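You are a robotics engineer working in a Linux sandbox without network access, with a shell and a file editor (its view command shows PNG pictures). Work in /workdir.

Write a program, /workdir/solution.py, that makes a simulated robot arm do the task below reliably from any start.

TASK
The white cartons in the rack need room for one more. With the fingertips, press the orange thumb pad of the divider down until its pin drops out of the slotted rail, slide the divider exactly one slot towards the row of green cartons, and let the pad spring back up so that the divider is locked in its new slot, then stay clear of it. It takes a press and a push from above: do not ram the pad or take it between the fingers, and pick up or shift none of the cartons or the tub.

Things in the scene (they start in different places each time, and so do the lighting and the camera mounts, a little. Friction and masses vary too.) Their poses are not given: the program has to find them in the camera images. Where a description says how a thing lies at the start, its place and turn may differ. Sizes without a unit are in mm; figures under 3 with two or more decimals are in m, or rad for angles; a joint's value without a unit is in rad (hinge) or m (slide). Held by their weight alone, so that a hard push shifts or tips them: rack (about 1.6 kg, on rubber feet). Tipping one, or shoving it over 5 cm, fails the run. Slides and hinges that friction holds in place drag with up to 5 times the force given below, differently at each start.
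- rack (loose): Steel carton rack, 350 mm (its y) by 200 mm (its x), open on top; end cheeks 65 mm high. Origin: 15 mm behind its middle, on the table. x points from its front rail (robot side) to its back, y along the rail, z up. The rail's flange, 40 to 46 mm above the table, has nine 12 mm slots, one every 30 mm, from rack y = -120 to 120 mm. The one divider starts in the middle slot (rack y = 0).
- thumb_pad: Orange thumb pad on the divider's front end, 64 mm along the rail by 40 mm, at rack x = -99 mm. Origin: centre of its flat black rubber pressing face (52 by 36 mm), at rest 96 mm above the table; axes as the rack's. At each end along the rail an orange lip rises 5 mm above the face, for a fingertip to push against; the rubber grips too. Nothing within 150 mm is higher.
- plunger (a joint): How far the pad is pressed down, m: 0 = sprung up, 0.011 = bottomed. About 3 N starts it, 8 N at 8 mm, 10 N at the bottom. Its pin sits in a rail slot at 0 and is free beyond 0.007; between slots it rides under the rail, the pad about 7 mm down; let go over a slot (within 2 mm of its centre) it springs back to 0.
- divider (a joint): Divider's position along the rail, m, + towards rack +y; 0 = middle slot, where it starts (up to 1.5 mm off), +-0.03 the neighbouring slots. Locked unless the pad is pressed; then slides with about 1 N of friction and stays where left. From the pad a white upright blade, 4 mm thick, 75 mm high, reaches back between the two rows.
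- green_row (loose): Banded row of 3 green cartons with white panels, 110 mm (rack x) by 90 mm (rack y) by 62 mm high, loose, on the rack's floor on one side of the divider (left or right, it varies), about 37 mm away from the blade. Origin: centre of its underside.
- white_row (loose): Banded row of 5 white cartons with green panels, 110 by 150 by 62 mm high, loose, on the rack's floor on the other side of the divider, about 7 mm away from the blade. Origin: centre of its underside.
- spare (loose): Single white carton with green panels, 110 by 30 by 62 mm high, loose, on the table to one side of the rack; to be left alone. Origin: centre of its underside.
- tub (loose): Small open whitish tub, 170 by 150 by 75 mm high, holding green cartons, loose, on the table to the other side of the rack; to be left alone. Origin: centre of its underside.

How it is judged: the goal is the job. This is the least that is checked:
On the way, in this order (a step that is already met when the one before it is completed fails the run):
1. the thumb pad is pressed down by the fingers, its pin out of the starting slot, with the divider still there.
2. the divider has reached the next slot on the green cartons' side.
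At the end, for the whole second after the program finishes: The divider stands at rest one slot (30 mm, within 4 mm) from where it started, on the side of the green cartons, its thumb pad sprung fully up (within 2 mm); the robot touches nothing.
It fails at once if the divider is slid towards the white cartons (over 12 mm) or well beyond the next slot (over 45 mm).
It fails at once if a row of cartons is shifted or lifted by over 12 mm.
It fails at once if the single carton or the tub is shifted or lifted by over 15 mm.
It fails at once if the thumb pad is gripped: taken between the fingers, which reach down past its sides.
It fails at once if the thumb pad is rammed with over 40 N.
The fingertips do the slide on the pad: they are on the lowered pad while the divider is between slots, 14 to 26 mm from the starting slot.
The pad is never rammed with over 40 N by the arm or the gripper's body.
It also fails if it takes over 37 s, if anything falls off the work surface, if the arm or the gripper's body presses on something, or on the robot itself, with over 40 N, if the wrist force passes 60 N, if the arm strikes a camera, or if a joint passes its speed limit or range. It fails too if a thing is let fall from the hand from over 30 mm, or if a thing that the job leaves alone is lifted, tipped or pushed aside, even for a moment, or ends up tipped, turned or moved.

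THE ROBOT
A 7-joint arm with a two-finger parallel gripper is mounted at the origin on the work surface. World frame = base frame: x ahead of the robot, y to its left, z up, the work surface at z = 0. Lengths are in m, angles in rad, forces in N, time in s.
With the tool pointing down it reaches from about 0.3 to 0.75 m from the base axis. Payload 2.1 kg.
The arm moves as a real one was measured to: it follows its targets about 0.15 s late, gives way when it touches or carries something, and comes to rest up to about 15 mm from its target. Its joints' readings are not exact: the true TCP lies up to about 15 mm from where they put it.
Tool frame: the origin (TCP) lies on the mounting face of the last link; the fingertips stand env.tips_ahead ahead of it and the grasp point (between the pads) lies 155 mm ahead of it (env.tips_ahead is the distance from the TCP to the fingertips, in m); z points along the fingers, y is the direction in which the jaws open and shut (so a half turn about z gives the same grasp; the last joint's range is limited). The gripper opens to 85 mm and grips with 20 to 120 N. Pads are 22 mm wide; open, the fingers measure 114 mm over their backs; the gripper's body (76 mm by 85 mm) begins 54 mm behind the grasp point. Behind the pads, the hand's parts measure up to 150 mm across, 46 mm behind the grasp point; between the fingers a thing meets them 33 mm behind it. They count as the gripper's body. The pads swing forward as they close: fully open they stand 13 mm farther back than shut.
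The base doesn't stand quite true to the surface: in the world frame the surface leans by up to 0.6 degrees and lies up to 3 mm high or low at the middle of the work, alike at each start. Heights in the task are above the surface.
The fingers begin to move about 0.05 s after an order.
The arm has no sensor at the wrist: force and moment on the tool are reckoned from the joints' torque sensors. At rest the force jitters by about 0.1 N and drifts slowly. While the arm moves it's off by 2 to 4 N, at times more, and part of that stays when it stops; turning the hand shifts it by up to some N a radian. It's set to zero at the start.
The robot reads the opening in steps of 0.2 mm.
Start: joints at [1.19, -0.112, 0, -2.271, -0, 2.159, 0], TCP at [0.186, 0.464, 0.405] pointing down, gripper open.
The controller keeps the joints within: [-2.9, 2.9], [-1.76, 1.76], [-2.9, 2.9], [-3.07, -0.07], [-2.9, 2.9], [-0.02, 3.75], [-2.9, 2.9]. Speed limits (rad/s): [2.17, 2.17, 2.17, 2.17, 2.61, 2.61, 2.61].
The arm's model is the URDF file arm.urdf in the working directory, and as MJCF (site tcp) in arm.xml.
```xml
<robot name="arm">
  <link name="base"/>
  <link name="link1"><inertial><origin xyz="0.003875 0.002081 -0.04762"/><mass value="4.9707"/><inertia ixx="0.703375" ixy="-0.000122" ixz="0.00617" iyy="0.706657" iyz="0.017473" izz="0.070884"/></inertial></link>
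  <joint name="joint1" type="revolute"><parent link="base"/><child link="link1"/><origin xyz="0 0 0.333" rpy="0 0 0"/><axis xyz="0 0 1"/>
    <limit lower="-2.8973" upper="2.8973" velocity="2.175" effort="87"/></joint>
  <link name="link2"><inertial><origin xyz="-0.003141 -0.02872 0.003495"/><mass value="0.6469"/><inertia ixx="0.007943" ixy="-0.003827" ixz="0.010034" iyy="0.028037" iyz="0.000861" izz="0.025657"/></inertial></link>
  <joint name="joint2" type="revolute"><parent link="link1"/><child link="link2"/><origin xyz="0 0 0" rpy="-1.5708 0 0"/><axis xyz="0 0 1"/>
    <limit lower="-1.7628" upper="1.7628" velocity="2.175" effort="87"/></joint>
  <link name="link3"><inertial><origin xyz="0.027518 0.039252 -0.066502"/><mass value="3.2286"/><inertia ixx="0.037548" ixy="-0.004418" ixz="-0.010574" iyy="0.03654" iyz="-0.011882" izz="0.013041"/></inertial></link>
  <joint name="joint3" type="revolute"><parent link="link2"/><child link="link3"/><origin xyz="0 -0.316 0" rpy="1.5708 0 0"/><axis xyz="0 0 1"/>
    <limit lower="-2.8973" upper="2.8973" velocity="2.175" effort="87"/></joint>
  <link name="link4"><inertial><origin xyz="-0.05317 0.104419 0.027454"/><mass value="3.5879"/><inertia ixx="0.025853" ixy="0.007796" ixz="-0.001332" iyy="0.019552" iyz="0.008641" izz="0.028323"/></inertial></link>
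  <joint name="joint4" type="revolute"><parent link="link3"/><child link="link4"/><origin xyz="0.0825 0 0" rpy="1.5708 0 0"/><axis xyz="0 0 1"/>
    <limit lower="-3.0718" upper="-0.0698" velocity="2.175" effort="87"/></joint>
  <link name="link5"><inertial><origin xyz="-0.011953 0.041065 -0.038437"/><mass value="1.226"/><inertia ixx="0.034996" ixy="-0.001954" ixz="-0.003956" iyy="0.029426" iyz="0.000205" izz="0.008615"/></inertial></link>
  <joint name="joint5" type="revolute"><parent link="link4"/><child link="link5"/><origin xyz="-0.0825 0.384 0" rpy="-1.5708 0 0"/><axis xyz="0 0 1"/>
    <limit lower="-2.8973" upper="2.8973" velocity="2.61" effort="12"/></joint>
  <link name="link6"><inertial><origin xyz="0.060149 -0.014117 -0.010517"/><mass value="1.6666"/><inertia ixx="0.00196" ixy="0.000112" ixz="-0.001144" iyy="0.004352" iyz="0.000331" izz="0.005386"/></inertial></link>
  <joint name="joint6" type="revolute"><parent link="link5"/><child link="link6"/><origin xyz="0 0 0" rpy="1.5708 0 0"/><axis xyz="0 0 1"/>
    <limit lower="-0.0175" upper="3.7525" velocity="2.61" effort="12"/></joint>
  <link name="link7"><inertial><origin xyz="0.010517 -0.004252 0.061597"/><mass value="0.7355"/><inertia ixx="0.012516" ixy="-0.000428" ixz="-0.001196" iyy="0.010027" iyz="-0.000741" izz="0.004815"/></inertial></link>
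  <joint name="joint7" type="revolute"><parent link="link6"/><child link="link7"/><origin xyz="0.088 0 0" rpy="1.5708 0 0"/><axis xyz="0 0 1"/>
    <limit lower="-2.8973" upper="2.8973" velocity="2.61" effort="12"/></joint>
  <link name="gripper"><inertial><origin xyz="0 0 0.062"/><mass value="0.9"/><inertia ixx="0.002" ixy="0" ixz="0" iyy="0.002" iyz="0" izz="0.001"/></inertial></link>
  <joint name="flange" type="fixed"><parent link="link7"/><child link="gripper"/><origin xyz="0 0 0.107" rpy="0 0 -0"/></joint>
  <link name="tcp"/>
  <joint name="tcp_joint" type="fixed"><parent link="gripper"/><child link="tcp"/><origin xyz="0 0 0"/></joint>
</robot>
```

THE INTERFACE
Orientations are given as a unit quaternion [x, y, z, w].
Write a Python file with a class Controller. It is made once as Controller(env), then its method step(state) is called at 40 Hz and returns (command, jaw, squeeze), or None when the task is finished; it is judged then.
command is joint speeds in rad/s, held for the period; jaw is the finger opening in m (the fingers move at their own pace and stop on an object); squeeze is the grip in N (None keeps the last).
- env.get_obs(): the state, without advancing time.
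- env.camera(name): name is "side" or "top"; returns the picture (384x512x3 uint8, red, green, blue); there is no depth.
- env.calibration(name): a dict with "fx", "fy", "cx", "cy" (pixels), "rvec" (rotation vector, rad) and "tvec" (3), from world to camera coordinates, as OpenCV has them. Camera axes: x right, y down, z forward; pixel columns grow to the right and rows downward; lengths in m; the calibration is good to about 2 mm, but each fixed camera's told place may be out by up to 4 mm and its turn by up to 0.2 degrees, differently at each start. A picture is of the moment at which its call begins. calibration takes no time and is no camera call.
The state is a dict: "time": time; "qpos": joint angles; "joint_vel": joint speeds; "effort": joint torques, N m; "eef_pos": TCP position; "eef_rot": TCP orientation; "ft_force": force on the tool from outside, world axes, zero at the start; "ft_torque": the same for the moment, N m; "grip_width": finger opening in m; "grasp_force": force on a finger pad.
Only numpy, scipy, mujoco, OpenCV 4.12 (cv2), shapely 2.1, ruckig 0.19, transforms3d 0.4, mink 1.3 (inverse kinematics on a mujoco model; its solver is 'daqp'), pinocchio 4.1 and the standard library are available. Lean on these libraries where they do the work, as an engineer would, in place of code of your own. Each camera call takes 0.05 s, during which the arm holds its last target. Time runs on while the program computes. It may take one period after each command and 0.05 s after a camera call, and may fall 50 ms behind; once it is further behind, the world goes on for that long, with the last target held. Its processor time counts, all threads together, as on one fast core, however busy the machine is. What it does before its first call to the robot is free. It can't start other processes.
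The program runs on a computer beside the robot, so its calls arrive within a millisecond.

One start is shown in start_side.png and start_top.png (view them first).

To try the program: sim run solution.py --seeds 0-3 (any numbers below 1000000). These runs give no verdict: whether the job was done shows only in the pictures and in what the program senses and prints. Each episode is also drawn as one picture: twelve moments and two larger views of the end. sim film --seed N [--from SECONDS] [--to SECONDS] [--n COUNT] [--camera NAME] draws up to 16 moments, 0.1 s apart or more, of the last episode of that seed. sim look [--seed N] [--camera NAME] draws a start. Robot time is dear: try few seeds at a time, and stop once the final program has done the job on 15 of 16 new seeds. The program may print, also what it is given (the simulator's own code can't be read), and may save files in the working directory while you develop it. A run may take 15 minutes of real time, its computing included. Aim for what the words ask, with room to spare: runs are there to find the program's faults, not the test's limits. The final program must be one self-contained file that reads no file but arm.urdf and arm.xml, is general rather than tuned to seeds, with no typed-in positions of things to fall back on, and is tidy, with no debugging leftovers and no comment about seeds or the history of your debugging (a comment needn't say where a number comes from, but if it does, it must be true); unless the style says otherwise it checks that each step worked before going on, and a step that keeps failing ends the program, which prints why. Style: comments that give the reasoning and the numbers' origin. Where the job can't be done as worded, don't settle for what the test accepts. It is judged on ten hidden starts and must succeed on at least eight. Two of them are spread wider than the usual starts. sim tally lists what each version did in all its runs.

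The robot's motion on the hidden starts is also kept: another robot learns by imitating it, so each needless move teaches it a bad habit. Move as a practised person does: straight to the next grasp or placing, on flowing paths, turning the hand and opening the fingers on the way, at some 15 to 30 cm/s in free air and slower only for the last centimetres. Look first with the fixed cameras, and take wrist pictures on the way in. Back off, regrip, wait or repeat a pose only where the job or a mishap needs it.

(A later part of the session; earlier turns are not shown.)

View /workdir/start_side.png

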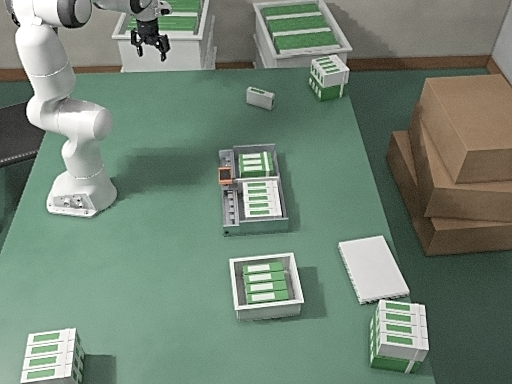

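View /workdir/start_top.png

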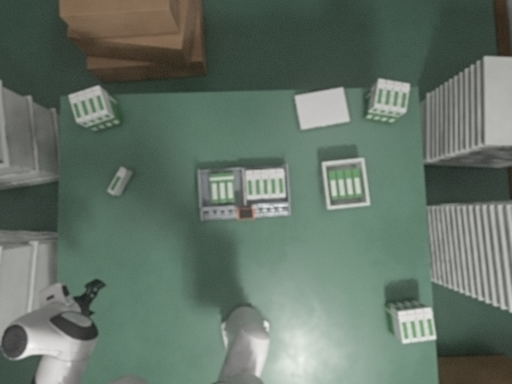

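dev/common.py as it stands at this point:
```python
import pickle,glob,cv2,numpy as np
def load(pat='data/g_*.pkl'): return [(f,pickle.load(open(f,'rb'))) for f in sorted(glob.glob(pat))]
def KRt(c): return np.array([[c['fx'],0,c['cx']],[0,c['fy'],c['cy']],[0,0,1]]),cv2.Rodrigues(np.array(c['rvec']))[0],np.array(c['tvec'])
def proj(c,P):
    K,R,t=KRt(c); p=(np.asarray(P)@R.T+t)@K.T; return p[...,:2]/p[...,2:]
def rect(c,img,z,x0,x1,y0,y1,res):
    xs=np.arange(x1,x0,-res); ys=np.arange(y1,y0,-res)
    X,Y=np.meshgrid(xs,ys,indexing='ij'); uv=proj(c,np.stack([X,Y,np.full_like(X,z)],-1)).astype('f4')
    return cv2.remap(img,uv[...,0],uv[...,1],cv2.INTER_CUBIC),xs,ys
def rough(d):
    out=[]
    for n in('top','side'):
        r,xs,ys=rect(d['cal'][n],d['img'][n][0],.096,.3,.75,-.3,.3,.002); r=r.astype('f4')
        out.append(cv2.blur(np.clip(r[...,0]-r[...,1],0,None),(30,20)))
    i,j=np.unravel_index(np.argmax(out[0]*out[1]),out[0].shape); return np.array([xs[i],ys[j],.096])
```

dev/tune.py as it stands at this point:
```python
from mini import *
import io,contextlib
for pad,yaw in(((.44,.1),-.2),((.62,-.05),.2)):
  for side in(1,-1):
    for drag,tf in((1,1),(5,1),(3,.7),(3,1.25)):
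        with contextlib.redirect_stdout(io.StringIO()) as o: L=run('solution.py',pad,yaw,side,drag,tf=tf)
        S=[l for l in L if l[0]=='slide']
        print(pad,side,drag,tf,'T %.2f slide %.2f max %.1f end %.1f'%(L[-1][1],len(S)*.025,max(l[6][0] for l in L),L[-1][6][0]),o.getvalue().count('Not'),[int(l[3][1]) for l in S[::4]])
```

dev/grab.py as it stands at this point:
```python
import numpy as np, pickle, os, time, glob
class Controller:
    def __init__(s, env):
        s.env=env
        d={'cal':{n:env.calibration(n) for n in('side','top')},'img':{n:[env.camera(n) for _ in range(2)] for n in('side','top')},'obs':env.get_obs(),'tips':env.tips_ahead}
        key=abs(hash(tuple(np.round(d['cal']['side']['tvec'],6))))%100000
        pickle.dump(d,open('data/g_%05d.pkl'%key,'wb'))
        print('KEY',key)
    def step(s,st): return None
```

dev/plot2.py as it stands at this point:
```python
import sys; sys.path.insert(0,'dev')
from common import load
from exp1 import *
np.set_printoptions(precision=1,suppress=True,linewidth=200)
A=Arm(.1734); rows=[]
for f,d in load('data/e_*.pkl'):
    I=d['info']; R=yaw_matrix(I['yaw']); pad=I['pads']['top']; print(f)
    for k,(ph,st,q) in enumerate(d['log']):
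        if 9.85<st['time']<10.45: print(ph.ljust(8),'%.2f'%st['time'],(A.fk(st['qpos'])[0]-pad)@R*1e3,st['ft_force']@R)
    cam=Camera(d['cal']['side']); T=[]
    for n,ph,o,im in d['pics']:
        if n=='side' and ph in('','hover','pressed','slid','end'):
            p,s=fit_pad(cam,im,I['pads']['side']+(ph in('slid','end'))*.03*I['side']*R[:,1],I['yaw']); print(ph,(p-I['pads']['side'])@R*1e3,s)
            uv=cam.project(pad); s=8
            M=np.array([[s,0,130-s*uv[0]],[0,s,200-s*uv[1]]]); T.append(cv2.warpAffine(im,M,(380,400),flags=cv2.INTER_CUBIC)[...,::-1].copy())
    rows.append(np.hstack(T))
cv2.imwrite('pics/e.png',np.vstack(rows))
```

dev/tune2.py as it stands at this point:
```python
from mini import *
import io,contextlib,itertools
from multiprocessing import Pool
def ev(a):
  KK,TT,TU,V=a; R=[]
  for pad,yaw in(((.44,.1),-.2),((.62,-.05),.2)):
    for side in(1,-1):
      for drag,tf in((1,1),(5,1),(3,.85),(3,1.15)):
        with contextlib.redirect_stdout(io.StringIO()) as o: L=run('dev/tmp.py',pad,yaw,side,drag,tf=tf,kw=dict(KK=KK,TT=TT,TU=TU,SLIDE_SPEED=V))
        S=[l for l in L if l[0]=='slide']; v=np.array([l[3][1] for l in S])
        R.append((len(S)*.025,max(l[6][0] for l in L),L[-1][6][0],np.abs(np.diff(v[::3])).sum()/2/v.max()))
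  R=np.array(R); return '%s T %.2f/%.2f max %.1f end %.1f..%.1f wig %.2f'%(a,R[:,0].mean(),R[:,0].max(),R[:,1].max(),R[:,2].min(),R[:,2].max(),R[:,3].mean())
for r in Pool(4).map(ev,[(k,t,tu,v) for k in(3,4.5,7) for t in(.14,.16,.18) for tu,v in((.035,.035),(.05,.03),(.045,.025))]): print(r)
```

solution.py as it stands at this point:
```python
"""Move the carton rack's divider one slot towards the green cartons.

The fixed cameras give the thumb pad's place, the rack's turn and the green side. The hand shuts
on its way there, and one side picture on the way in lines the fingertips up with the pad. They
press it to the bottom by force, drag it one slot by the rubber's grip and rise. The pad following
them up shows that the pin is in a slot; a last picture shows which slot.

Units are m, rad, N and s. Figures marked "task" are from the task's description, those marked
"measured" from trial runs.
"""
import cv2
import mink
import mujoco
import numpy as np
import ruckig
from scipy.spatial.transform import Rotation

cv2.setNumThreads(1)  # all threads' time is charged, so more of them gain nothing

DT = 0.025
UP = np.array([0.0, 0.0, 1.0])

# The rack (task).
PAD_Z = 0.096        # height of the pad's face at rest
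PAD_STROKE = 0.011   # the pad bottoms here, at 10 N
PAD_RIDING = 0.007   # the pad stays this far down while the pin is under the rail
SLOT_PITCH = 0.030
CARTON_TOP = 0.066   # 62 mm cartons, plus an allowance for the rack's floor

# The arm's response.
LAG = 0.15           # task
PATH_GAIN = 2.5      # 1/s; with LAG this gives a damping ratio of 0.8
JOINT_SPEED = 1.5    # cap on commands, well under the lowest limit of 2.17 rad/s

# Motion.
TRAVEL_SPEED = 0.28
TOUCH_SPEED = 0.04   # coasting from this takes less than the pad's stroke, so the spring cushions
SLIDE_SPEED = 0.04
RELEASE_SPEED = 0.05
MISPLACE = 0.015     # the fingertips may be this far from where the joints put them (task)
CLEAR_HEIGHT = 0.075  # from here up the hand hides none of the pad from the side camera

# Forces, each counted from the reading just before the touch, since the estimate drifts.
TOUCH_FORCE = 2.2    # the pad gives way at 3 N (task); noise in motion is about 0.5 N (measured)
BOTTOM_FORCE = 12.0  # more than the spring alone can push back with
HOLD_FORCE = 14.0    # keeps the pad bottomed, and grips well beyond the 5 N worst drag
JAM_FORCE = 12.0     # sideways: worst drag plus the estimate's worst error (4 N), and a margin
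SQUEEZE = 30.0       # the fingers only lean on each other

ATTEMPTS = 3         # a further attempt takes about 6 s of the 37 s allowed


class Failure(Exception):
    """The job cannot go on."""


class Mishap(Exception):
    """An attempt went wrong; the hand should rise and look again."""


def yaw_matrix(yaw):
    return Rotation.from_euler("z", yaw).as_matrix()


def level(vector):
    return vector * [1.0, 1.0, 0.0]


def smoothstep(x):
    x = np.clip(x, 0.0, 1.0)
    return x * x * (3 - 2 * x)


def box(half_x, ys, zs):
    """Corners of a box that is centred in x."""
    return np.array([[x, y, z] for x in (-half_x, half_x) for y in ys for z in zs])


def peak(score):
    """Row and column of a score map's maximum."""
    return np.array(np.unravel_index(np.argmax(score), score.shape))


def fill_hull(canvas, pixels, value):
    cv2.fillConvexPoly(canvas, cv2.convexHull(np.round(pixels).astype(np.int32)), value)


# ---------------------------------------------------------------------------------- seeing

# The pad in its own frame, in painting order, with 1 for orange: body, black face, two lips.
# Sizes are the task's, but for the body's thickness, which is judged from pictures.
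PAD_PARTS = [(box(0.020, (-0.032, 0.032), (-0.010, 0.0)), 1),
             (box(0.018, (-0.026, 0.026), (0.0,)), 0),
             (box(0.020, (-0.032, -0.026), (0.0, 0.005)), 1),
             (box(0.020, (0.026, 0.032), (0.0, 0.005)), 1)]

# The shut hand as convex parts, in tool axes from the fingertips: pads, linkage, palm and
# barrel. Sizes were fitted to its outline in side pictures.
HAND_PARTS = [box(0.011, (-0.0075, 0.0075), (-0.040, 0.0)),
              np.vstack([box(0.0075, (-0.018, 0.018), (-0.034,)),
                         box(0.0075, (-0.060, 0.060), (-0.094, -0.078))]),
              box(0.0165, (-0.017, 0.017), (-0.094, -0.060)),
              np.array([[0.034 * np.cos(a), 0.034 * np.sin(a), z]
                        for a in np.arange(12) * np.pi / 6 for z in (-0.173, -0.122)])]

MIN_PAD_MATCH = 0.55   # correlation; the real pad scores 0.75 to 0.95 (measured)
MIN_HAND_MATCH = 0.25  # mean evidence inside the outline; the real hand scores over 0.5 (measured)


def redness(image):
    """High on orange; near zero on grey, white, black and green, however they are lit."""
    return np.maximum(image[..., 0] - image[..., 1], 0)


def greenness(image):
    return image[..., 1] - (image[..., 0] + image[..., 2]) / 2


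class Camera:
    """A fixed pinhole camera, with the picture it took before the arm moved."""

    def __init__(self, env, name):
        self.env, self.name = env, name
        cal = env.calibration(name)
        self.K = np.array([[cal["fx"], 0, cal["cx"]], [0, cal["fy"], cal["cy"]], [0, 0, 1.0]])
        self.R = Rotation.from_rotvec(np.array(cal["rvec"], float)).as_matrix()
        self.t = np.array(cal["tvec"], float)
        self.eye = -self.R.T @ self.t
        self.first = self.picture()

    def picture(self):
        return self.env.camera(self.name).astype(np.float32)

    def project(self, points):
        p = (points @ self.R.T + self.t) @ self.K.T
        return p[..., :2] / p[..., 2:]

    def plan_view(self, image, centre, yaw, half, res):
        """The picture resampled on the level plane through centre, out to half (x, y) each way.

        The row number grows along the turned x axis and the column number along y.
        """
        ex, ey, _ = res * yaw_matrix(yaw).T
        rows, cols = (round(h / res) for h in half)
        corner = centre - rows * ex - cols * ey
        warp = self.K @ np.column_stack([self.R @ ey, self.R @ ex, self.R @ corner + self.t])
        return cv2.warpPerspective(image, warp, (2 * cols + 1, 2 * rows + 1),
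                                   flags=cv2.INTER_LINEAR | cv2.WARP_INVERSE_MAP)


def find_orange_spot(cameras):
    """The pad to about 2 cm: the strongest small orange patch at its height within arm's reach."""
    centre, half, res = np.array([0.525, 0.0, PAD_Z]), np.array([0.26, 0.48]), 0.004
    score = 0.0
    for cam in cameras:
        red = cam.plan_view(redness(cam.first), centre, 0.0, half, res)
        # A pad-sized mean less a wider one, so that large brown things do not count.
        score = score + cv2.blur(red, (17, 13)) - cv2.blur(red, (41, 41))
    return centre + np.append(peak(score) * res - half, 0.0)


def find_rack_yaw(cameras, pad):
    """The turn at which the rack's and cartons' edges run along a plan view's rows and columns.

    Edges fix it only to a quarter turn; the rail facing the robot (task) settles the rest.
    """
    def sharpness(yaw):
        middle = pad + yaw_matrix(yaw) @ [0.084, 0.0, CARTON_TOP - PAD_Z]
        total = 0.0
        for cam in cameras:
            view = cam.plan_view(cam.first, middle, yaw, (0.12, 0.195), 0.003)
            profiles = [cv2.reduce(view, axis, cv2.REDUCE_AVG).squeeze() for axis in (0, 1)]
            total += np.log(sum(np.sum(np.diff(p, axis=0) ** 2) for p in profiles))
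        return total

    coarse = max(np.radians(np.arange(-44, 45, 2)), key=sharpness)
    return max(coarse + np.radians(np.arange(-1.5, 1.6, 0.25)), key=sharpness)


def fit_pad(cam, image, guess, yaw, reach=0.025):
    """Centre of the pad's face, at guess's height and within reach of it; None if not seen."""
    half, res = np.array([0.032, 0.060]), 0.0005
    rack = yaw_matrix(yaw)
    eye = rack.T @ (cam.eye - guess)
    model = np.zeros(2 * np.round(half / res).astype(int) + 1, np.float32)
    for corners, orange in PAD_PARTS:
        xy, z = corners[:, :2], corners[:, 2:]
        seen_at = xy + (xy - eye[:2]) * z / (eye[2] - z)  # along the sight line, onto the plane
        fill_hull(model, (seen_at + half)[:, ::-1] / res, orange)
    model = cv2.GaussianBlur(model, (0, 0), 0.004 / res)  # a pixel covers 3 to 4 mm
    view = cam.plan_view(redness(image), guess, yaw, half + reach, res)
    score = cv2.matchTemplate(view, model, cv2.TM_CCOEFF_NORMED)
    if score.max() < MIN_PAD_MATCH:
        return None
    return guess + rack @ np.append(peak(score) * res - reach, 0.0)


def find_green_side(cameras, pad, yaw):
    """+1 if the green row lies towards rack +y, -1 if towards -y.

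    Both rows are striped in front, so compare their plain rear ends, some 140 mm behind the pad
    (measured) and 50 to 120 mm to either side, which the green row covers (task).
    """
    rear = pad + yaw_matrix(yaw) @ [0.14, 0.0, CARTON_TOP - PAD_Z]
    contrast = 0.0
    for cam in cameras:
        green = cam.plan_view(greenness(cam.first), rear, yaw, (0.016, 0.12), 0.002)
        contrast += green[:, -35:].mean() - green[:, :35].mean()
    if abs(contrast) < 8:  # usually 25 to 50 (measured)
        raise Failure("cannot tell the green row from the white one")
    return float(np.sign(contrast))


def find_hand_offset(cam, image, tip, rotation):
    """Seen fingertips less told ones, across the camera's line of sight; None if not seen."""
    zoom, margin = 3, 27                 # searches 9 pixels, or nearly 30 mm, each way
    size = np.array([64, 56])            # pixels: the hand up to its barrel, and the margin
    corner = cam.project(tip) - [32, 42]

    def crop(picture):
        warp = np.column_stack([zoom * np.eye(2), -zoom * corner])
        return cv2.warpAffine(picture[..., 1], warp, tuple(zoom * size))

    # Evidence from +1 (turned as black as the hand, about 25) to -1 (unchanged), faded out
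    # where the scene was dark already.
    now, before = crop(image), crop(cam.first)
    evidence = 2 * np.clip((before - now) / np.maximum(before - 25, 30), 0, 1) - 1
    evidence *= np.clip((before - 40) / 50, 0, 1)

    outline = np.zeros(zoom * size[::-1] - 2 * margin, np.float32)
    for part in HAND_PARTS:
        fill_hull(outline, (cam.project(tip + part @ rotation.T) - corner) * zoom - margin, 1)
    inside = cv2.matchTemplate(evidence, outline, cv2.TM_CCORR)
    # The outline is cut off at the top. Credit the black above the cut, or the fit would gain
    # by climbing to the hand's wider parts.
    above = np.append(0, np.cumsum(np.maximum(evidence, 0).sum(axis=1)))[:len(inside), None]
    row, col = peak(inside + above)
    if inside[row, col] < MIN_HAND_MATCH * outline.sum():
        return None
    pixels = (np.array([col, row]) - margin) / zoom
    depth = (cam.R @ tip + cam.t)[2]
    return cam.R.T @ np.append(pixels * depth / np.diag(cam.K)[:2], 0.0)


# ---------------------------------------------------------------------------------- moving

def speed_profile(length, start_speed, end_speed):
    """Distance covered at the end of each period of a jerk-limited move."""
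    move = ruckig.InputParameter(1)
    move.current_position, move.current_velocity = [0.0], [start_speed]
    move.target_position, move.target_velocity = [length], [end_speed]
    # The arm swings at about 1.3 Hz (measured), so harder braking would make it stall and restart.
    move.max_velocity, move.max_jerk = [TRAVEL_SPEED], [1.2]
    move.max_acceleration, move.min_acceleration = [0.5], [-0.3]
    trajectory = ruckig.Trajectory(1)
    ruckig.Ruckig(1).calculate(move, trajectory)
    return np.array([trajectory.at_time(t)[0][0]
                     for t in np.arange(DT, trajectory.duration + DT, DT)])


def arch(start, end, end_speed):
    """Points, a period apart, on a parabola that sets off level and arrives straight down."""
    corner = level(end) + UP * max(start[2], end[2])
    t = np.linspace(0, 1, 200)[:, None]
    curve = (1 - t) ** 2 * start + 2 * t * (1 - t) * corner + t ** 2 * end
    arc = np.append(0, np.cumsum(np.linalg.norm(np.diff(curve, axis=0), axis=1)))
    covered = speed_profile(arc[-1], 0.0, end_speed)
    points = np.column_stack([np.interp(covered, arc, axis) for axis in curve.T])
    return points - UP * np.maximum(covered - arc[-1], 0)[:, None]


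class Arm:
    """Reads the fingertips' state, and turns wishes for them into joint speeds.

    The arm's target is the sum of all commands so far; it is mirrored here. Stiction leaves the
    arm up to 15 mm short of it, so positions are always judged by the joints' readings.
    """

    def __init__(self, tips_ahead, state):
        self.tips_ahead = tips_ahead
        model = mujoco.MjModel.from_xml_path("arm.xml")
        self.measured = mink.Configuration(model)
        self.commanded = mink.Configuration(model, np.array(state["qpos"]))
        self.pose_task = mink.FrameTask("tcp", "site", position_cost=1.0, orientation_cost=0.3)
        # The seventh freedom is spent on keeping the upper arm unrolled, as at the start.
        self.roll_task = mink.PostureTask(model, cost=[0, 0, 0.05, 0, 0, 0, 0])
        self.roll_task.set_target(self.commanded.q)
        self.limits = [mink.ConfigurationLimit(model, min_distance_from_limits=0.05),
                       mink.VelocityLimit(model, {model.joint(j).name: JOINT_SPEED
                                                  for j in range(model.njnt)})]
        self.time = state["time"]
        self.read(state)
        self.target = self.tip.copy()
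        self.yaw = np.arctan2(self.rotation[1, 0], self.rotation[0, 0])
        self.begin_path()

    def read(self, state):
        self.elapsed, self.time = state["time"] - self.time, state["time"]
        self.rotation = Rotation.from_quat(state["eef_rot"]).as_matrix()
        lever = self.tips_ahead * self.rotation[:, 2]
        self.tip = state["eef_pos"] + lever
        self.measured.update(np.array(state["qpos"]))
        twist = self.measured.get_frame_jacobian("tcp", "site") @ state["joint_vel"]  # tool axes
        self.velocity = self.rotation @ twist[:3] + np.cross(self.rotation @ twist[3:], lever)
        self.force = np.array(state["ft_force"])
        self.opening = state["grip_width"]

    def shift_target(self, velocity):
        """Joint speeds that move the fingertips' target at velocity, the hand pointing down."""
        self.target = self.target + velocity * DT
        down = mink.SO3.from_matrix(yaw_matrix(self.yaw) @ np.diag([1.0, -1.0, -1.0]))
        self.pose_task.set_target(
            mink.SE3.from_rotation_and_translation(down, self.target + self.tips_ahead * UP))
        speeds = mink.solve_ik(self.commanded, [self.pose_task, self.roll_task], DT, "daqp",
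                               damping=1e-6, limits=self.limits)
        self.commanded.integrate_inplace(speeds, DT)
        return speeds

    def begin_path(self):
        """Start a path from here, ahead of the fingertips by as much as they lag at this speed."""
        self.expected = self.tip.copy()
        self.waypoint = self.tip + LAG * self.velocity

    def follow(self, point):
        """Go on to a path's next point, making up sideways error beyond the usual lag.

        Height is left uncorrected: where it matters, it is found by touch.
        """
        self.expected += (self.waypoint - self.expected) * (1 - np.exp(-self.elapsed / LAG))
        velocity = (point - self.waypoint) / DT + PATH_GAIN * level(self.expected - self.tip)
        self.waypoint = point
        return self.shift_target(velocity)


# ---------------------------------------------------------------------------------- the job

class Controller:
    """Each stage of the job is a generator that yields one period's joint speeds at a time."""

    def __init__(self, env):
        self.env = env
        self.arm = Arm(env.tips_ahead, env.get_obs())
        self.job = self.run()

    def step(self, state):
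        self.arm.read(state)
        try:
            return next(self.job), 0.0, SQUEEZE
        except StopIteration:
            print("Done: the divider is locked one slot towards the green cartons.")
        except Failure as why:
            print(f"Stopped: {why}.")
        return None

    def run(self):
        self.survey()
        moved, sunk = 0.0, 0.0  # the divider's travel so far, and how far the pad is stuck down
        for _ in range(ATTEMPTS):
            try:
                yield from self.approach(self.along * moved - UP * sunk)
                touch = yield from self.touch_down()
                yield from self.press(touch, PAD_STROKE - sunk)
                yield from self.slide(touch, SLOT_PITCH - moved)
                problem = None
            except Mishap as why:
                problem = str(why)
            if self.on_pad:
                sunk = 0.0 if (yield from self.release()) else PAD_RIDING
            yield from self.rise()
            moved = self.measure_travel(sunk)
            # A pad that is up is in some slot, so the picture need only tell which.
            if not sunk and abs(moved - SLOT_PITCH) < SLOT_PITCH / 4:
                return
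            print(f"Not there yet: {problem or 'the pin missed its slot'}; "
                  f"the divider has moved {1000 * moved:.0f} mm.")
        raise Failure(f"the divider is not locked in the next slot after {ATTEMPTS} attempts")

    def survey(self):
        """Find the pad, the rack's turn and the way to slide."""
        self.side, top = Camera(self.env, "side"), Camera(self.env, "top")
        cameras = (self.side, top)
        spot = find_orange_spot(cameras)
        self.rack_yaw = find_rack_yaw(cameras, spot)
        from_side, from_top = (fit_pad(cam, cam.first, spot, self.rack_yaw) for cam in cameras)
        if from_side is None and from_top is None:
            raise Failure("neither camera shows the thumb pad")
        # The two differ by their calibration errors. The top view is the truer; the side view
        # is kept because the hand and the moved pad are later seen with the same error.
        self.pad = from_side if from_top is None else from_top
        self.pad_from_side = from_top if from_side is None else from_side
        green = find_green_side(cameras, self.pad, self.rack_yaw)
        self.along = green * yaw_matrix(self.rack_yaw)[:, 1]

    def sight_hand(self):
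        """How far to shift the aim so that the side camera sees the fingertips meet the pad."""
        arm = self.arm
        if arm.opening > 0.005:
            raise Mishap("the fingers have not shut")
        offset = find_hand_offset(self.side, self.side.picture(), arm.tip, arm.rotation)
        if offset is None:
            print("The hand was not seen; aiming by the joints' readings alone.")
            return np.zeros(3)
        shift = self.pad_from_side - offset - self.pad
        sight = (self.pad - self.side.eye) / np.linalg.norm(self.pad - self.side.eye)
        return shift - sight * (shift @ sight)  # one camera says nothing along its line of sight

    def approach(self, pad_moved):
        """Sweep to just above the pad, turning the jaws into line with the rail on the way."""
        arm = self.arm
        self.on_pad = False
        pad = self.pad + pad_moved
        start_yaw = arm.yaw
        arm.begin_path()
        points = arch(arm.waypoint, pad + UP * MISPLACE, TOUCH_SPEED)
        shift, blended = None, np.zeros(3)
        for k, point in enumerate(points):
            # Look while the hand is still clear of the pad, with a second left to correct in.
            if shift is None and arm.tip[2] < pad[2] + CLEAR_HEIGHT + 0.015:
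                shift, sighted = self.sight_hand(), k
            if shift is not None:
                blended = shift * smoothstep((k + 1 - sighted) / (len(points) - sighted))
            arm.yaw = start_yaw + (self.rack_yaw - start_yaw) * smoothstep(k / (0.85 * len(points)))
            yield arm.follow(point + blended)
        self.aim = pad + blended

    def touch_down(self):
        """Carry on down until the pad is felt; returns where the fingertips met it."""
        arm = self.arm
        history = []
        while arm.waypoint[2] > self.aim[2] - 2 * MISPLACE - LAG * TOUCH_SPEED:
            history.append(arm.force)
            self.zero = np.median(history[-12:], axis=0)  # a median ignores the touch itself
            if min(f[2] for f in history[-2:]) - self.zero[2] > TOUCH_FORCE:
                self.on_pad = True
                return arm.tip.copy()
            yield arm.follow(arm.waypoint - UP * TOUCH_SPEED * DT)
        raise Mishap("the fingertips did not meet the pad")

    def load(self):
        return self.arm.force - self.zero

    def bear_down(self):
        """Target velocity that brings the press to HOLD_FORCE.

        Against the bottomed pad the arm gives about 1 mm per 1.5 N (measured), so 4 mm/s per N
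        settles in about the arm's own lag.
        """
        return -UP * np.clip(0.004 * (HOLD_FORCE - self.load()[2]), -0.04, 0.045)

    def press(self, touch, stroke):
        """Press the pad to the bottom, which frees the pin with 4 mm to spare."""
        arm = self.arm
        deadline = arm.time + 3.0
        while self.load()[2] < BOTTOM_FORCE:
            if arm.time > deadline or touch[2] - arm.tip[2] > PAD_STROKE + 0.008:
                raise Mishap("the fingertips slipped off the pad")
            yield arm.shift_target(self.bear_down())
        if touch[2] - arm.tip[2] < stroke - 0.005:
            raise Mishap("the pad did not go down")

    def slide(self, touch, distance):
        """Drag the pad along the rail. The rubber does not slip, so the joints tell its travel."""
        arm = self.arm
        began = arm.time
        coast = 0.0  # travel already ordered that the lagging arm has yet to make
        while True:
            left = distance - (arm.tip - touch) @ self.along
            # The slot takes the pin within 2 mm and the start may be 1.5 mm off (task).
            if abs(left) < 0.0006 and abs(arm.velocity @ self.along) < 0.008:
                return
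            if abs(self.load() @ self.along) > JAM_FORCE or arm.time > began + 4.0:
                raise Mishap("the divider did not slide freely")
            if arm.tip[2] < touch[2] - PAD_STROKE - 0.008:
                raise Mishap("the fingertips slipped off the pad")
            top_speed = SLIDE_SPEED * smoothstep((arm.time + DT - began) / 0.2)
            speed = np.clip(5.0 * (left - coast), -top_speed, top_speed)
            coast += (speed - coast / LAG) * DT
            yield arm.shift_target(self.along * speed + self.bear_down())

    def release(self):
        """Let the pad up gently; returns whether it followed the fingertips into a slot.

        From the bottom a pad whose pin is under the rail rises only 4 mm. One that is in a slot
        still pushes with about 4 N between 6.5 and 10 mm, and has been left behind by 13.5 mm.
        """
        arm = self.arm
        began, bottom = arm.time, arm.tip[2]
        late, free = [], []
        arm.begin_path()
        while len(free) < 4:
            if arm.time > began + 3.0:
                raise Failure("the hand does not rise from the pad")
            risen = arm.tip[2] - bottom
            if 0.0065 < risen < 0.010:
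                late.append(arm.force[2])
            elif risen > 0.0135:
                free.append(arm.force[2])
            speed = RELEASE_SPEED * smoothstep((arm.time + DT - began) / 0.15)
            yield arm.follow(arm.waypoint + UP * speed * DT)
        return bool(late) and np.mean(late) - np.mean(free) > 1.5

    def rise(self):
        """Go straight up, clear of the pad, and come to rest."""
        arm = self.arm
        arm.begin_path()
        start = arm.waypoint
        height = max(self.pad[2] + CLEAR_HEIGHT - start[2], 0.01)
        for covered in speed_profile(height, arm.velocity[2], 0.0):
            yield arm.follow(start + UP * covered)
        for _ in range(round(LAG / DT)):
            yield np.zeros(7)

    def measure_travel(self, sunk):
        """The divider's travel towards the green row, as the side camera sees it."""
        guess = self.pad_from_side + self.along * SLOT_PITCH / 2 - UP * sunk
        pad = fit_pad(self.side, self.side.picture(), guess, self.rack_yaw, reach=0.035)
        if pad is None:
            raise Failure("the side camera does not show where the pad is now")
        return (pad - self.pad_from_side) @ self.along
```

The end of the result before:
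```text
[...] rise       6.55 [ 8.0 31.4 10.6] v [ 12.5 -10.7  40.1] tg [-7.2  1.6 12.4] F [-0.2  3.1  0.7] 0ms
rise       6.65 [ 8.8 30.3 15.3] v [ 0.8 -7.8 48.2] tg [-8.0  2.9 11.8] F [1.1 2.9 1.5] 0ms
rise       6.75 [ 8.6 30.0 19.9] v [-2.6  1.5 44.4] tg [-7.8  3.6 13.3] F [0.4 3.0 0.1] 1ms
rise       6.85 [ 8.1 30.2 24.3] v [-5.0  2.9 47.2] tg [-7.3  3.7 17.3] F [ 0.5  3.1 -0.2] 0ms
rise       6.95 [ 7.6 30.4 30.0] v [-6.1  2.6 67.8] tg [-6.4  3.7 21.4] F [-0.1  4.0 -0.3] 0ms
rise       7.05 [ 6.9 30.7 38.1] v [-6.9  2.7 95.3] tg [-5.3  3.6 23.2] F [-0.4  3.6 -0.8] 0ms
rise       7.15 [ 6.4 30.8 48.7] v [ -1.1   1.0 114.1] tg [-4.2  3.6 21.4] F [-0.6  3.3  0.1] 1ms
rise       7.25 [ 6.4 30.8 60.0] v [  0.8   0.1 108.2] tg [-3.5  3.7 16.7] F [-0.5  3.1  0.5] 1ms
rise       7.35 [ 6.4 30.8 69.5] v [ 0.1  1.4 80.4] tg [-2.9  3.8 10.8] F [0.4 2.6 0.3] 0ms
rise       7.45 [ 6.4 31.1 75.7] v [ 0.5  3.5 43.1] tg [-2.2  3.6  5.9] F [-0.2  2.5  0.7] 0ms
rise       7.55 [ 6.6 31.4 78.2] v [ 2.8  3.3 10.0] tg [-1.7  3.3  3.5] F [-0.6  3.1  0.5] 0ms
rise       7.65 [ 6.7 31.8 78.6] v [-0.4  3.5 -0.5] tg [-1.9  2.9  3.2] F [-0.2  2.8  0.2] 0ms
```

```bash
cd /workdir; cat > dev/hand.py <<'E'
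import sys; sys.path[:0]=['dev','.']
from common import load
import solution as S, numpy as np, cv2
from scipy.spatial.transform import Rotation
np.set_printoptions(precision=1,suppress=True)
src=open('solution.py').read().replace("    if inside[row, col] <","    global DBG; DBG=(evidence,outline,row,col,inside[row,col]/outline.sum(),now,before)\n    if inside[row, col] <")
G={}; exec(src,G)
class E:
    def __init__(s,d): s.d=d
    def calibration(s,n): return s.d['cal'][n]
    def camera(s,n): return [p[2] for p in s.d['pics'] if p[0]==n][0]
T=[]
for f,d in load('data/r_*.pkl'):
    cam=G['Camera'](E(d),'side'); n,o,im=d['pics'][2]; R=Rotation.from_quat(o['eef_rot']).as_matrix(); tip=o['eef_pos']+.1734*R[:,2]
    r=G['find_hand_offset'](cam,im.astype('f4'),tip,R); ev,ol,row,col,sc,now,bef=G['DBG']; print(f,'%.2f'%sc,None if r is None else r*1e3)
    a=[cv2.cvtColor(np.clip(x,0,255).astype('u1'),8) for x in(now,(ev+1)*127)]
    for c in cv2.findContours(ol.astype('u1'),0,1)[0]: cv2.polylines(a[0],[c+[col,row]],True,(0,0,255))
    cv2.putText(a[0],f[7:12],(0,160),0,.5,(0,255,255)); T.append(np.hstack(a))
while len(T)%4: T.append(T[0]*0)
cv2.imwrite('pics/e.png',np.vstack([np.hstack(T[i:i+4]) for i in range(0,len(T),4)]))
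E
python3 dev/hand.py
python3 - <<'E'
s=open('/workdir/solution.py').read()
s=s.replace("5.0 * (left - coast)","KK * (left - coast)").replace("coast / LAG","coast / TT").replace("self.along) < 0.008","self.along) < 0.012")
open('/workdir/dev/tmp.py','w').write(s)
s=open('/workdir/dev/tune2.py').read()
s=s.replace("for k in(3,4.5,7) for t in(.14,.16,.18) for tu,v in((.035,.035),(.05,.03),(.045,.025))","for k in(4,5,6,7,9) for t in(.12,.135,.15) for tu,v in((0,.04),(0,.033))").replace(".85),(3,1.15",".9),(3,1.1")
open('/workdir/dev/tune2.py','w').write(s)
E
OMP_NUM_THREADS=1 python3 dev/tune2.py
```

View /workdir/pics/e.png

```text
data/r_16326.pkl 0.24 None
data/r_27356.pkl 0.74 [-2.2 -1.4 -1.5]
data/r_30348.pkl 0.31 [-4.4 -0.6 -0.8]
data/r_31547.pkl 0.62 [-3.1  3.3  2.9]
data/r_48280.pkl 0.41 [-9.   2.2  1.8]
data/r_83228.pkl 0.55 [-10.2   1.7   1.5]
(4, 0.12, 0, 0.04) T 1.76/2.23 max 30.6 end 29.7..30.6 wig 1.02
(4, 0.12, 0, 0.033) T 1.94/2.58 max 30.6 end 29.7..30.6 wig 1.07
(4, 0.135, 0, 0.04) T 1.79/2.23 max 30.6 end 29.6..30.6 wig 1.02
(4, 0.135, 0, 0.033) T 1.99/2.58 max 30.6 end 29.7..30.6 wig 1.08
(4, 0.15, 0, 0.04) T 1.83/2.25 max 30.6 end 29.5..30.6 wig 1.03
(4, 0.15, 0, 0.033) T 2.02/2.55 max 30.7 end 29.5..30.7 wig 1.08
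(5, 0.12, 0, 0.04) T 1.69/2.35 max 30.5 end 29.4..30.5 wig 1.02
(5, 0.12, 0, 0.033) T 1.70/2.02 max 32.0 end 29.8..32.0 wig 1.00
(5, 0.135, 0, 0.04) T 1.79/2.27 max 30.5 end 29.9..30.5 wig 1.05
(5, 0.135, 0, 0.033) T 1.94/2.55 max 31.4 end 29.5..31.4 wig 1.08
(5, 0.15, 0, 0.04) T 1.79/2.23 max 30.7 end 29.8..30.7 wig 1.05
(5, 0.15, 0, 0.033) T 2.03/2.70 max 30.5 end 29.8..30.5 wig 1.12
(6, 0.12, 0, 0.04) T 1.44/1.95 max 31.9 end 29.4..31.9 wig 0.93
(6, 0.12, 0, 0.033) T 1.55/2.00 max 32.2 end 29.4..32.2 wig 0.93
(6, 0.135, 0, 0.04) T 1.71/2.12 max 31.0 end 29.5..31.0 wig 1.03
(6, 0.135, 0, 0.033) T 1.73/2.08 max 32.1 end 29.8..32.1 wig 1.01
(6, 0.15, 0, 0.04) T 1.82/2.33 max 30.9 end 29.9..30.9 wig 1.06
(6, 0.15, 0, 0.033) T 1.96/2.65 max 31.4 end 29.4..31.4 wig 1.09
(7, 0.12, 0, 0.04) T 1.30/1.73 max 32.4 end 29.6..32.4 wig 0.85
(7, 0.12, 0, 0.033) T 1.64/4.00 max 32.1 end 29.7..32.1 wig 0.92
(7, 0.135, 0, 0.04) T 1.59/2.08 max 31.8 end 29.5..31.8 wig 0.97
(7, 0.135, 0, 0.033) T 1.59/2.08 max 32.5 end 29.4..32.5 wig 0.93
(7, 0.15, 0, 0.04) T 1.85/2.55 max 30.7 end 29.6..30.7 wig 1.06
(7, 0.15, 0, 0.033) T 1.76/2.10 max 31.8 end 29.5..31.8 wig 1.02
(9, 0.12, 0, 0.04) T 1.75/4.00 max 32.0 end 30.2..32.0 wig 0.91
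(9, 0.12, 0, 0.033) T 2.59/4.00 max 31.5 end 30.1..31.5 wig 1.07
(9, 0.135, 0, 0.04) T 1.30/1.70 max 32.5 end 29.6..32.5 wig 0.86
(9, 0.135, 0, 0.033) T 1.64/4.00 max 31.8 end 29.6..31.8 wig 0.91
(9, 0.15, 0, 0.04) T 1.66/2.12 max 31.6 end 29.4..31.6 wig 0.99
(9, 0.15, 0, 0.033) T 1.67/2.15 max 32.1 end 29.5..32.1 wig 0.96
```

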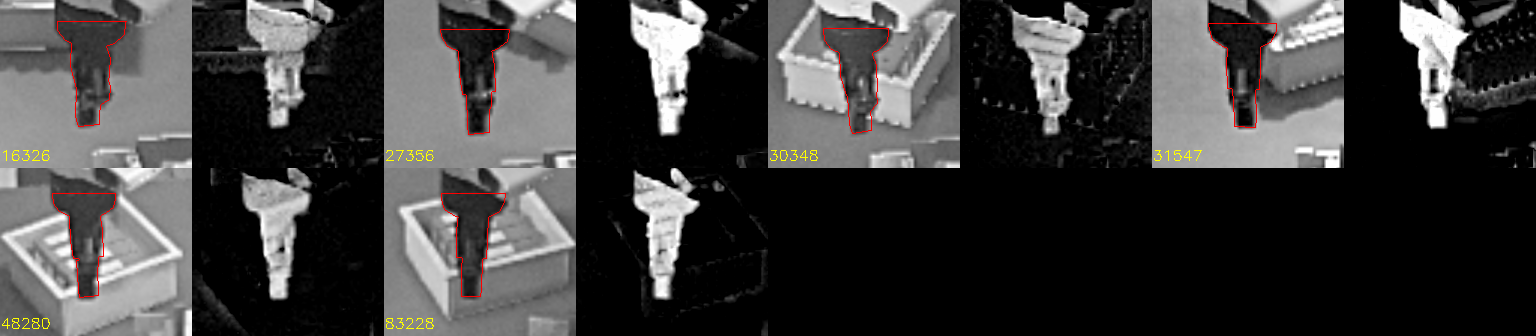

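```bash
cd /workdir; python3 - <<'E'
s=open('solution.py').read()
def rep(a,b):
    global s
    assert s.count(a)==1,a
    s=s.replace(a,b)
rep('''    # Evidence from +1 (turned as black as the hand, about 25) to -1 (unchanged), faded out
    # where the scene was dark already.
    now, before = crop(image), crop(cam.first)
    evidence = 2 * np.clip((before - now) / np.maximum(before - 25, 30), 0, 1) - 1
    evidence *= np.clip((before - 40) / 50, 0, 1)
''','''    # Evidence from +1 (turned as black as the hand) to -1 (unchanged), faded out where the scene
    # was dark already. The hand fills over a tenth of the crop, which gives its shade.
    now, before = crop(image), crop(cam.first)
    headroom = before - np.percentile(now, 7)
    evidence = 2 * np.clip((before - now) / np.maximum(headroom, 20), 0, 1) - 1
    evidence *= np.clip((headroom - 10) / 40, 0, 1)
''')
rep('import cv2\n','from collections import deque\n\nimport cv2\n')
rep('''        self.time = state["time"]
''','''        self.time = state["time"]
        self.recent_forces = deque(maxlen=12)
''')
rep('''        self.opening =''','''        self.recent_forces.append(self.force)
        self.opening =''')
rep('''        history = []
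''','')
rep('''            history.append(arm.force)
            self.zero = np.median(history[-12:], axis=0)  # a median ignores the touch itself
            if min(f[2] for f in history[-2:]) - self.zero[2] > TOUCH_FORCE:
                self.on_pad = True
''','''            forces = np.array(arm.recent_forces)
            self.zero = np.median(forces, axis=0)  # a median ignores the touch itself
            if forces[-2:, 2].min() - self.zero[2] > TOUCH_FORCE:
''')
rep('''        self.on_pad = False
''','')
rep('''            try:
                yield from self.approach''','''            pressed, problem = False, "the pin missed its slot"
            try:
                yield from self.approach''')
rep('''                yield from self.slide(touch, SLOT_PITCH - moved)
                problem = None
''','''                pressed = True
                yield from self.slide(touch, SLOT_PITCH - moved)
''')
rep("if self.on_pad:","if pressed:")
rep('''            print(f"Not there yet: {problem or 'the pin missed its slot'}; "
                  f"the divider has moved {1000 * moved:.0f} mm.")''','''            print(f"Not there yet: {problem}; the divider has moved {1000 * moved:.0f} mm.")''')
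a=s.index("        began = arm.time\n        coast"); b=s.index("    def release")
s=s[:a]+'''        began = arm.time
        direction = self.along * np.sign(distance)
        coast = 0.0  # travel already ordered that the lagging arm has yet to make
        while True:
            left = abs(distance) - (arm.tip - touch) @ direction
            # The slot takes the pin within 2 mm and the start may be 1.5 mm off (task).
            if left < 0.0005 and arm.velocity @ direction < 0.010:
                return
            if abs(self.load() @ direction) > JAM_FORCE or arm.time > began + 4.0:
                raise Mishap("the divider did not slide freely")
            if arm.tip[2] < touch[2] - PAD_STROKE - 0.008:
                raise Mishap("the fingertips slipped off the pad")
            # Ease in from one side only: turning back would mean crossing the joints' stiction.
            top_speed = SLIDE_SPEED * smoothstep((arm.time + DT - began) / 0.2)
            speed = np.clip(5.0 * (left - coast), 0.0, top_speed)
            coast += (speed - coast / SLIDE_LAG) * DT
            yield arm.shift_target(direction * speed + self.bear_down())

'''+s[b:]
rep('''PATH_GAIN =''','''SLIDE_LAG = 0.125    # a little less on the pad: allowing for LAG stops 1.5 mm short (measured)
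PATH_GAIN =''')
open('solution.py','w').write(s)
E
python3 dev/hand.py; python3 dev/tune.py | cut -c1-75
cat > dev/fault.py <<'E'

_L=Controller
class Controller(_L):
    """Faults: joint reading offsets (about 15 mm at the tip) and a wrong first slide."""
    def __init__(s,env):
        key=abs(hash(tuple(np.round(env.calibration('side')['tvec'],6))))%100000
        s.dq,s.err={26832:([.03,0,0,0,0,0,0],-.009),87109:([0,.022,0,0,0,0,0],.006),52979:([0,-.022,0,0,0,0,0],-.009)}[key]
        s.m=mujoco.MjModel.from_xml_path('arm.xml'); s.d=mujoco.MjData(s.m)
        class W:
            tips_ahead=env.tips_ahead; camera=staticmethod(env.camera); calibration=staticmethod(env.calibration)
            def get_obs(w): return s.bend(env.get_obs())
        super().__init__(W())
    def bend(s,st):
        st=dict(st); st['qpos']=st['qpos']+s.dq; s.d.qpos[:]=st['qpos']; mujoco.mj_kinematics(s.m,s.d)
        st['eef_pos']=s.d.site_xpos[0].copy(); st['eef_rot']=Rotation.from_matrix(s.d.site_xmat[0].reshape(3,3)).as_quat(); return st
    def step(s,st): return super().step(s.bend(st))
    def slide(s,touch,dist):
        e,s.err=s.err,0; print('touch',np.round((touch-s.aim)*1e3,1),'slide %.1f'%((dist+e)*1e3)); return super().slide(touch,dist+e)
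E
cat solution.py dev/logger.py dev/fault.py > dev/faulty.py; sim run dev/faulty.py --seeds 5-6;  sim run dev/faulty.py --seeds 10
```

```text
data/r_16326.pkl 0.66 [-9.4  3.9  3.5]
data/r_27356.pkl 0.74 [-2.2 -1.4 -1.5]
data/r_30348.pkl 0.76 [-4.4 -1.4 -1.5]
data/r_31547.pkl 0.65 [-3.1  3.3  2.9]
data/r_48280.pkl 0.81 [-9.1  1.4  1. ]
data/r_83228.pkl 0.78 [-10.2   0.9   0.7]
(0.44, 0.1) 1 1 1 T 7.83 slide 1.75 max 30.0 end 30.0 0 [0, 0, 0, 1, 0, 16,
(0.44, 0.1) 1 5 1 T 7.95 slide 1.88 max 30.0 end 30.0 0 [0, 0, 0, 1, 0, 0, 
(0.44, 0.1) 1 3 0.7 T 8.08 slide 1.80 max 29.9 end 29.9 0 [0, 0, 0, 0, 0, 1
(0.44, 0.1) 1 3 1.25 T 7.78 slide 1.70 max 29.8 end 29.8 0 [0, 0, 0, 0, 0, 
(0.44, 0.1) -1 1 1 T 7.43 slide 1.60 max 30.4 end 30.4 0 [0, 0, 0, 12, 32, 
(0.44, 0.1) -1 5 1 T 7.50 slide 1.68 max 30.3 end 30.3 0 [0, 0, 0, -1, 12, 
(0.44, 0.1) -1 3 0.7 T 7.53 slide 1.55 max 30.3 end 30.3 0 [0, 0, 0, 5, 35,
(0.44, 0.1) -1 3 1.25 T 7.45 slide 1.62 max 30.3 end 30.3 0 [0, 0, 0, 0, 7,
(0.62, -0.05) 1 1 1 T 9.35 slide 1.95 max 30.8 end 30.8 0 [0, 0, 0, 0, 0, 0
(0.62, -0.05) 1 5 1 T 9.78 slide 2.35 max 30.5 end 30.5 0 [0, 0, 0, 0, 0, 0
(0.62, -0.05) 1 3 0.7 T 9.40 slide 2.20 max 30.5 end 30.5 0 [0, 0, 0, 0, 0,
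(0.62, -0.05) 1 3 1.25 T 9.68 slide 1.55 max 30.9 end 30.9 0 [0, 0, 0, 0, 0
(0.62, -0.05) -1 1 1 T 9.35 slide 1.62 max 30.0 end 30.0 0 [0, 0, 7, 25, 45
(0.62, -0.05) -1 5 1 T 9.35 slide 1.62 max 30.0 end 30.0 0 [0, 0, 0, 0, 10,
(0.62, -0.05) -1 3 0.7 T 9.05 slide 1.53 max 30.0 end 30.0 0 [0, 0, 4, 25, 
(0.62, -0.05) -1 3 1.25 T 9.45 slide 1.20 max 29.7 end 29.7 0 [0, 0, 0, 0, 
seed 5: ran (14.45 s)
  peaks (forces smoothed over 0.04 s; joint_speed as a share of its limit): {'wrist_N': 18.35, 'joint_speed': 0.27}
  printed:
    shift [ 3.8 -6.4 -7.5]
    touch [ 0.9  1.9 -1. ] slide 36.0
    travel 36.5 sunk 7
    Not there yet: the pin missed its slot; the divider has moved 37 mm.
    shift [ 5.  -5.8 -6.7]
    touch [-0.1 -0.1 -0.8] slide -6.5
    travel 30.0 sunk 0
    Done: the divider is locked one slot towards the green cartons.
    key 87109 pad [0.493 0.164 0.096] yaw -5.5 along [0.1 1.  0. ]
seed 6: ran (14.62 s)
  peaks (forces smoothed over 0.04 s; joint_speed as a share of its limit): {'wrist_N': 17.94, 'joint_speed': 0.31}
  printed:
    shift [4.2 5.4 5.9]
    touch [ 1.8  0.9 -4.2] slide 21.0
    travel 22.5 sunk 7
    Not there yet: the pin missed its slot; the divider has moved 22 mm.
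    shift [4.2 6.1 6.6]
    touch [ 1.  -0.2 -4.1] slide 7.5
    travel 30.0 sunk 0
    Done: the divider is locked one slot towards the green cartons.
    key 26832 pad [0.442 0.059 0.096] yaw -3.0 along [0.05 1.   0.  ]
seed 5 drawn, picture: /workdir/pics/film_27_5.png
seed 6 drawn, picture: /workdir/pics/film_27_6.png
2 run
seed 10: ran (13.82 s)
  peaks (forces smoothed over 0.04 s; joint_speed as a share of its limit): {'wrist_N': 20.25, 'joint_speed': 0.3}
  printed:
    shift [5.  4.8 4.9]
    touch [1.  2.7 8.9] slide 21.0
    travel 20.5 sunk 7
    Not there yet: the pin missed its slot; the divider has moved 20 mm.
    shift [5.8 4.8 5. ]
    touch [-0.4 -0.4  9. ] slide 9.5
    travel 30.0 sunk 0
    Done: the divider is locked one slot towards the green cartons.
    key 52979 pad [ 0.52  -0.019  0.096] yaw -9.0 along [-0.16 -0.99 -0.  ]
seed 10 drawn, picture: /workdir/pics/film_28_10.png
1 run
```

```bash
cd /workdir; sim run dev/grab.py --seeds 100-123 | tail -1; cat > dev/stress.py <<'E'
import sys; sys.path[:0]=['dev','.']
from common import load,proj,KRt
import solution as S, numpy as np, cv2
class E:
    def __init__(s,cal,img): s.cal,s.img=cal,img
    def calibration(s,n): return s.cal[n]
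    def camera(s,n): return s.img[n]
def survey(cal,img):
    c=S.Controller.__new__(S.Controller); c.env=E(cal,img); c.survey(); return c
T=[]; bad={}
for f,d in load():
    img={n:d['img'][n][0] for n in d['img']}; c=survey(d['cal'],img)
    v=c.side.plan_view(img['top']*0+img['side'],c.pad_from_side+S.yaw_matrix(c.rack_yaw)@[.08,0,0],c.rack_yaw,(.13,.22),.002)[::-1,::-1,::-1].copy()
    g=np.sign(c.along@S.yaw_matrix(c.rack_yaw)[:,1]); cv2.arrowedLine(v,(110,122),(110-int(50*g),122),(0,0,255),2); cv2.circle(v,(110,105),2,(255,255,0),-1); T.append(v)
    if (c.pad==c.pad_from_side).all(): print('one view only',f)
    def check(name,cal,im,pad,along):
        try: k=survey(cal,im); e=(np.linalg.norm(k.pad-pad)*1e3,np.degrees(np.arccos(min(1,k.along@along))))
        except S.Failure as x: e=(999,999)
        bad.setdefault(name,[]).append(e)
    for a in(-.45,.45):
        Rz=S.yaw_matrix(a); sh=np.array([.07,-.15,0])*np.sign(a); cal={}
        for n,k in d['cal'].items():
            _,R,t=KRt(k); cal[n]=dict(k,rvec=cv2.Rodrigues(R@Rz.T)[0].ravel(),tvec=t+R@c.pad-R@Rz.T@(c.pad+sh))
        check('turn',cal,img,c.pad+sh,Rz@c.along)
    for n in img:
        for amp in(100,170):
            u,v=proj(d['cal'][n],c.pad+[.04,.03,0]); Y,X=np.mgrid[:384,:512]
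            check(f'glare {n} {amp}',d['cal'],dict(img,**{n:np.clip(img[n]+amp*np.exp(-((X-u)**2+(Y-v)**2)/2/35**2)[...,None],0,255).astype('u1')}),c.pad,c.along)
    check('dim',d['cal'],{n:(img[n]*.5).astype('u1') for n in img},c.pad,c.along)
    for w in([1.1,1,.88],[.9,1,1.1]): check(f'tint{w}',d['cal'],{n:np.clip(img[n]*w,0,255).astype('u1') for n in img},c.pad,c.along)
for k,v in bad.items(): v=np.array(v); print(k,'worst mm/deg',v.max(0).round(1),'bad',((v[:,0]>15)|(v[:,1]>3)).sum(),'of',len(v))
cv2.imwrite('pics/e.png',np.vstack([np.hstack(T[i:i+8]) for i in range(0,40,8)]))
E
python3 dev/stress.py
```

View /workdir/pics/e.png

```text
24 run
turn worst mm/deg [0.6 0.7] bad 0 of 80
glare side 100 worst mm/deg [0.7 0.2] bad 0 of 40
glare side 170 worst mm/deg [0.5 0.3] bad 0 of 40
glare top 100 worst mm/deg [3.4 0.2] bad 0 of 40
glare top 170 worst mm/deg [14.5  0.7] bad 0 of 40
dim worst mm/deg [0.5 0.2] bad 0 of 40
tint[1.1, 1, 0.88] worst mm/deg [2.5 0.2] bad 0 of 40
tint[0.9, 1, 1.1] worst mm/deg [999. 999.] bad 1 of 40
```

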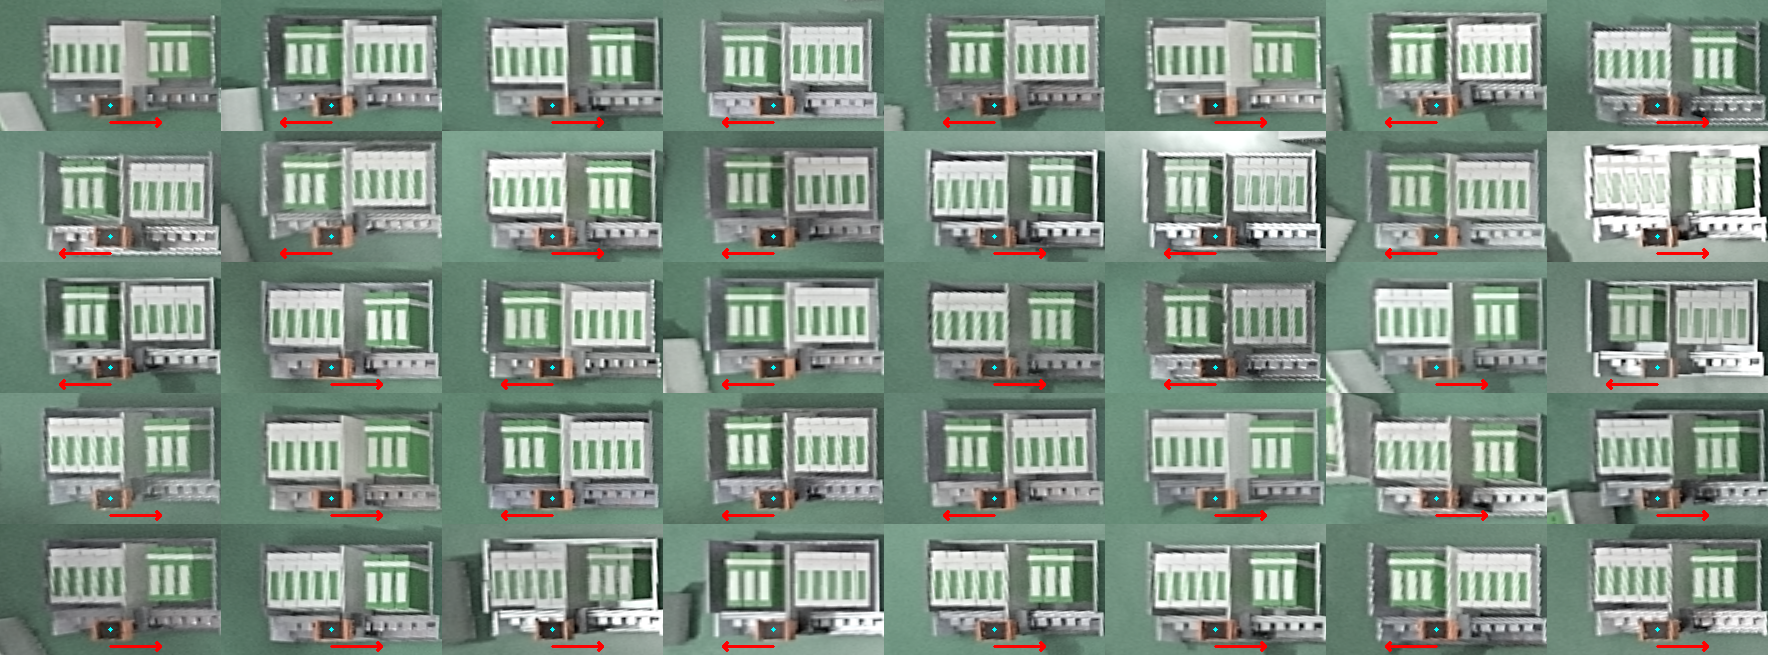

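```bash
cd /workdir; cat > dev/margin.py <<'E'
import sys; sys.path[:0]=['dev','.']
from common import load
import solution as S, numpy as np, cv2
class E:
    def __init__(s,cal,img): s.cal,s.img=cal,img
    def calibration(s,n): return s.cal[n]
    def camera(s,n): return s.img[n]
pk=S.peak; out=[]
def spy(sc):
    i,j=pk(sc); t=sc.copy(); t[max(i-20,0):i+20,max(j-20,0):j+20]=0; out.append((round(float(sc.max()),1),round(float(t.max()),1),*map(int,pk(t)),int(i),int(j))); return pk(sc)
S.peak=spy
for w in([1,1,1],[.9,1,1.1]):
  out.clear()
  for f,d in load():
    e=E(d['cal'],{n:np.clip(d['img'][n][0]*np.array(w),0,255).astype('u1') for n in d['img']}); S.find_orange_spot([S.Camera(e,n) for n in('side','top')])
  print(sorted(out,key=lambda o:o[0]/max(o[1],.01))[:6])
E
python3 dev/margin.py
```

```text
[(22.4, 4.0, 71, 119, 76, 152), (27.6, 4.2, 77, 81, 74, 112), (23.7, 3.1, 73, 93, 76, 125), (20.8, 2.5, 93, 79, 87, 110), (22.0, 2.6, 76, 93, 80, 124), (26.6, 3.0, 130, 52, 60, 141)]
[(3.1, 0.0, 0, 0, 55, 89), (3.9, 0.0, 0, 0, 45, 145), (4.5, 0.0, 0, 0, 63, 115), (5.6, 0.0, 0, 0, 63, 151), (5.7, 0.0, 0, 0, 44, 134), (6.0, 0.0, 0, 0, 60, 125)]
```

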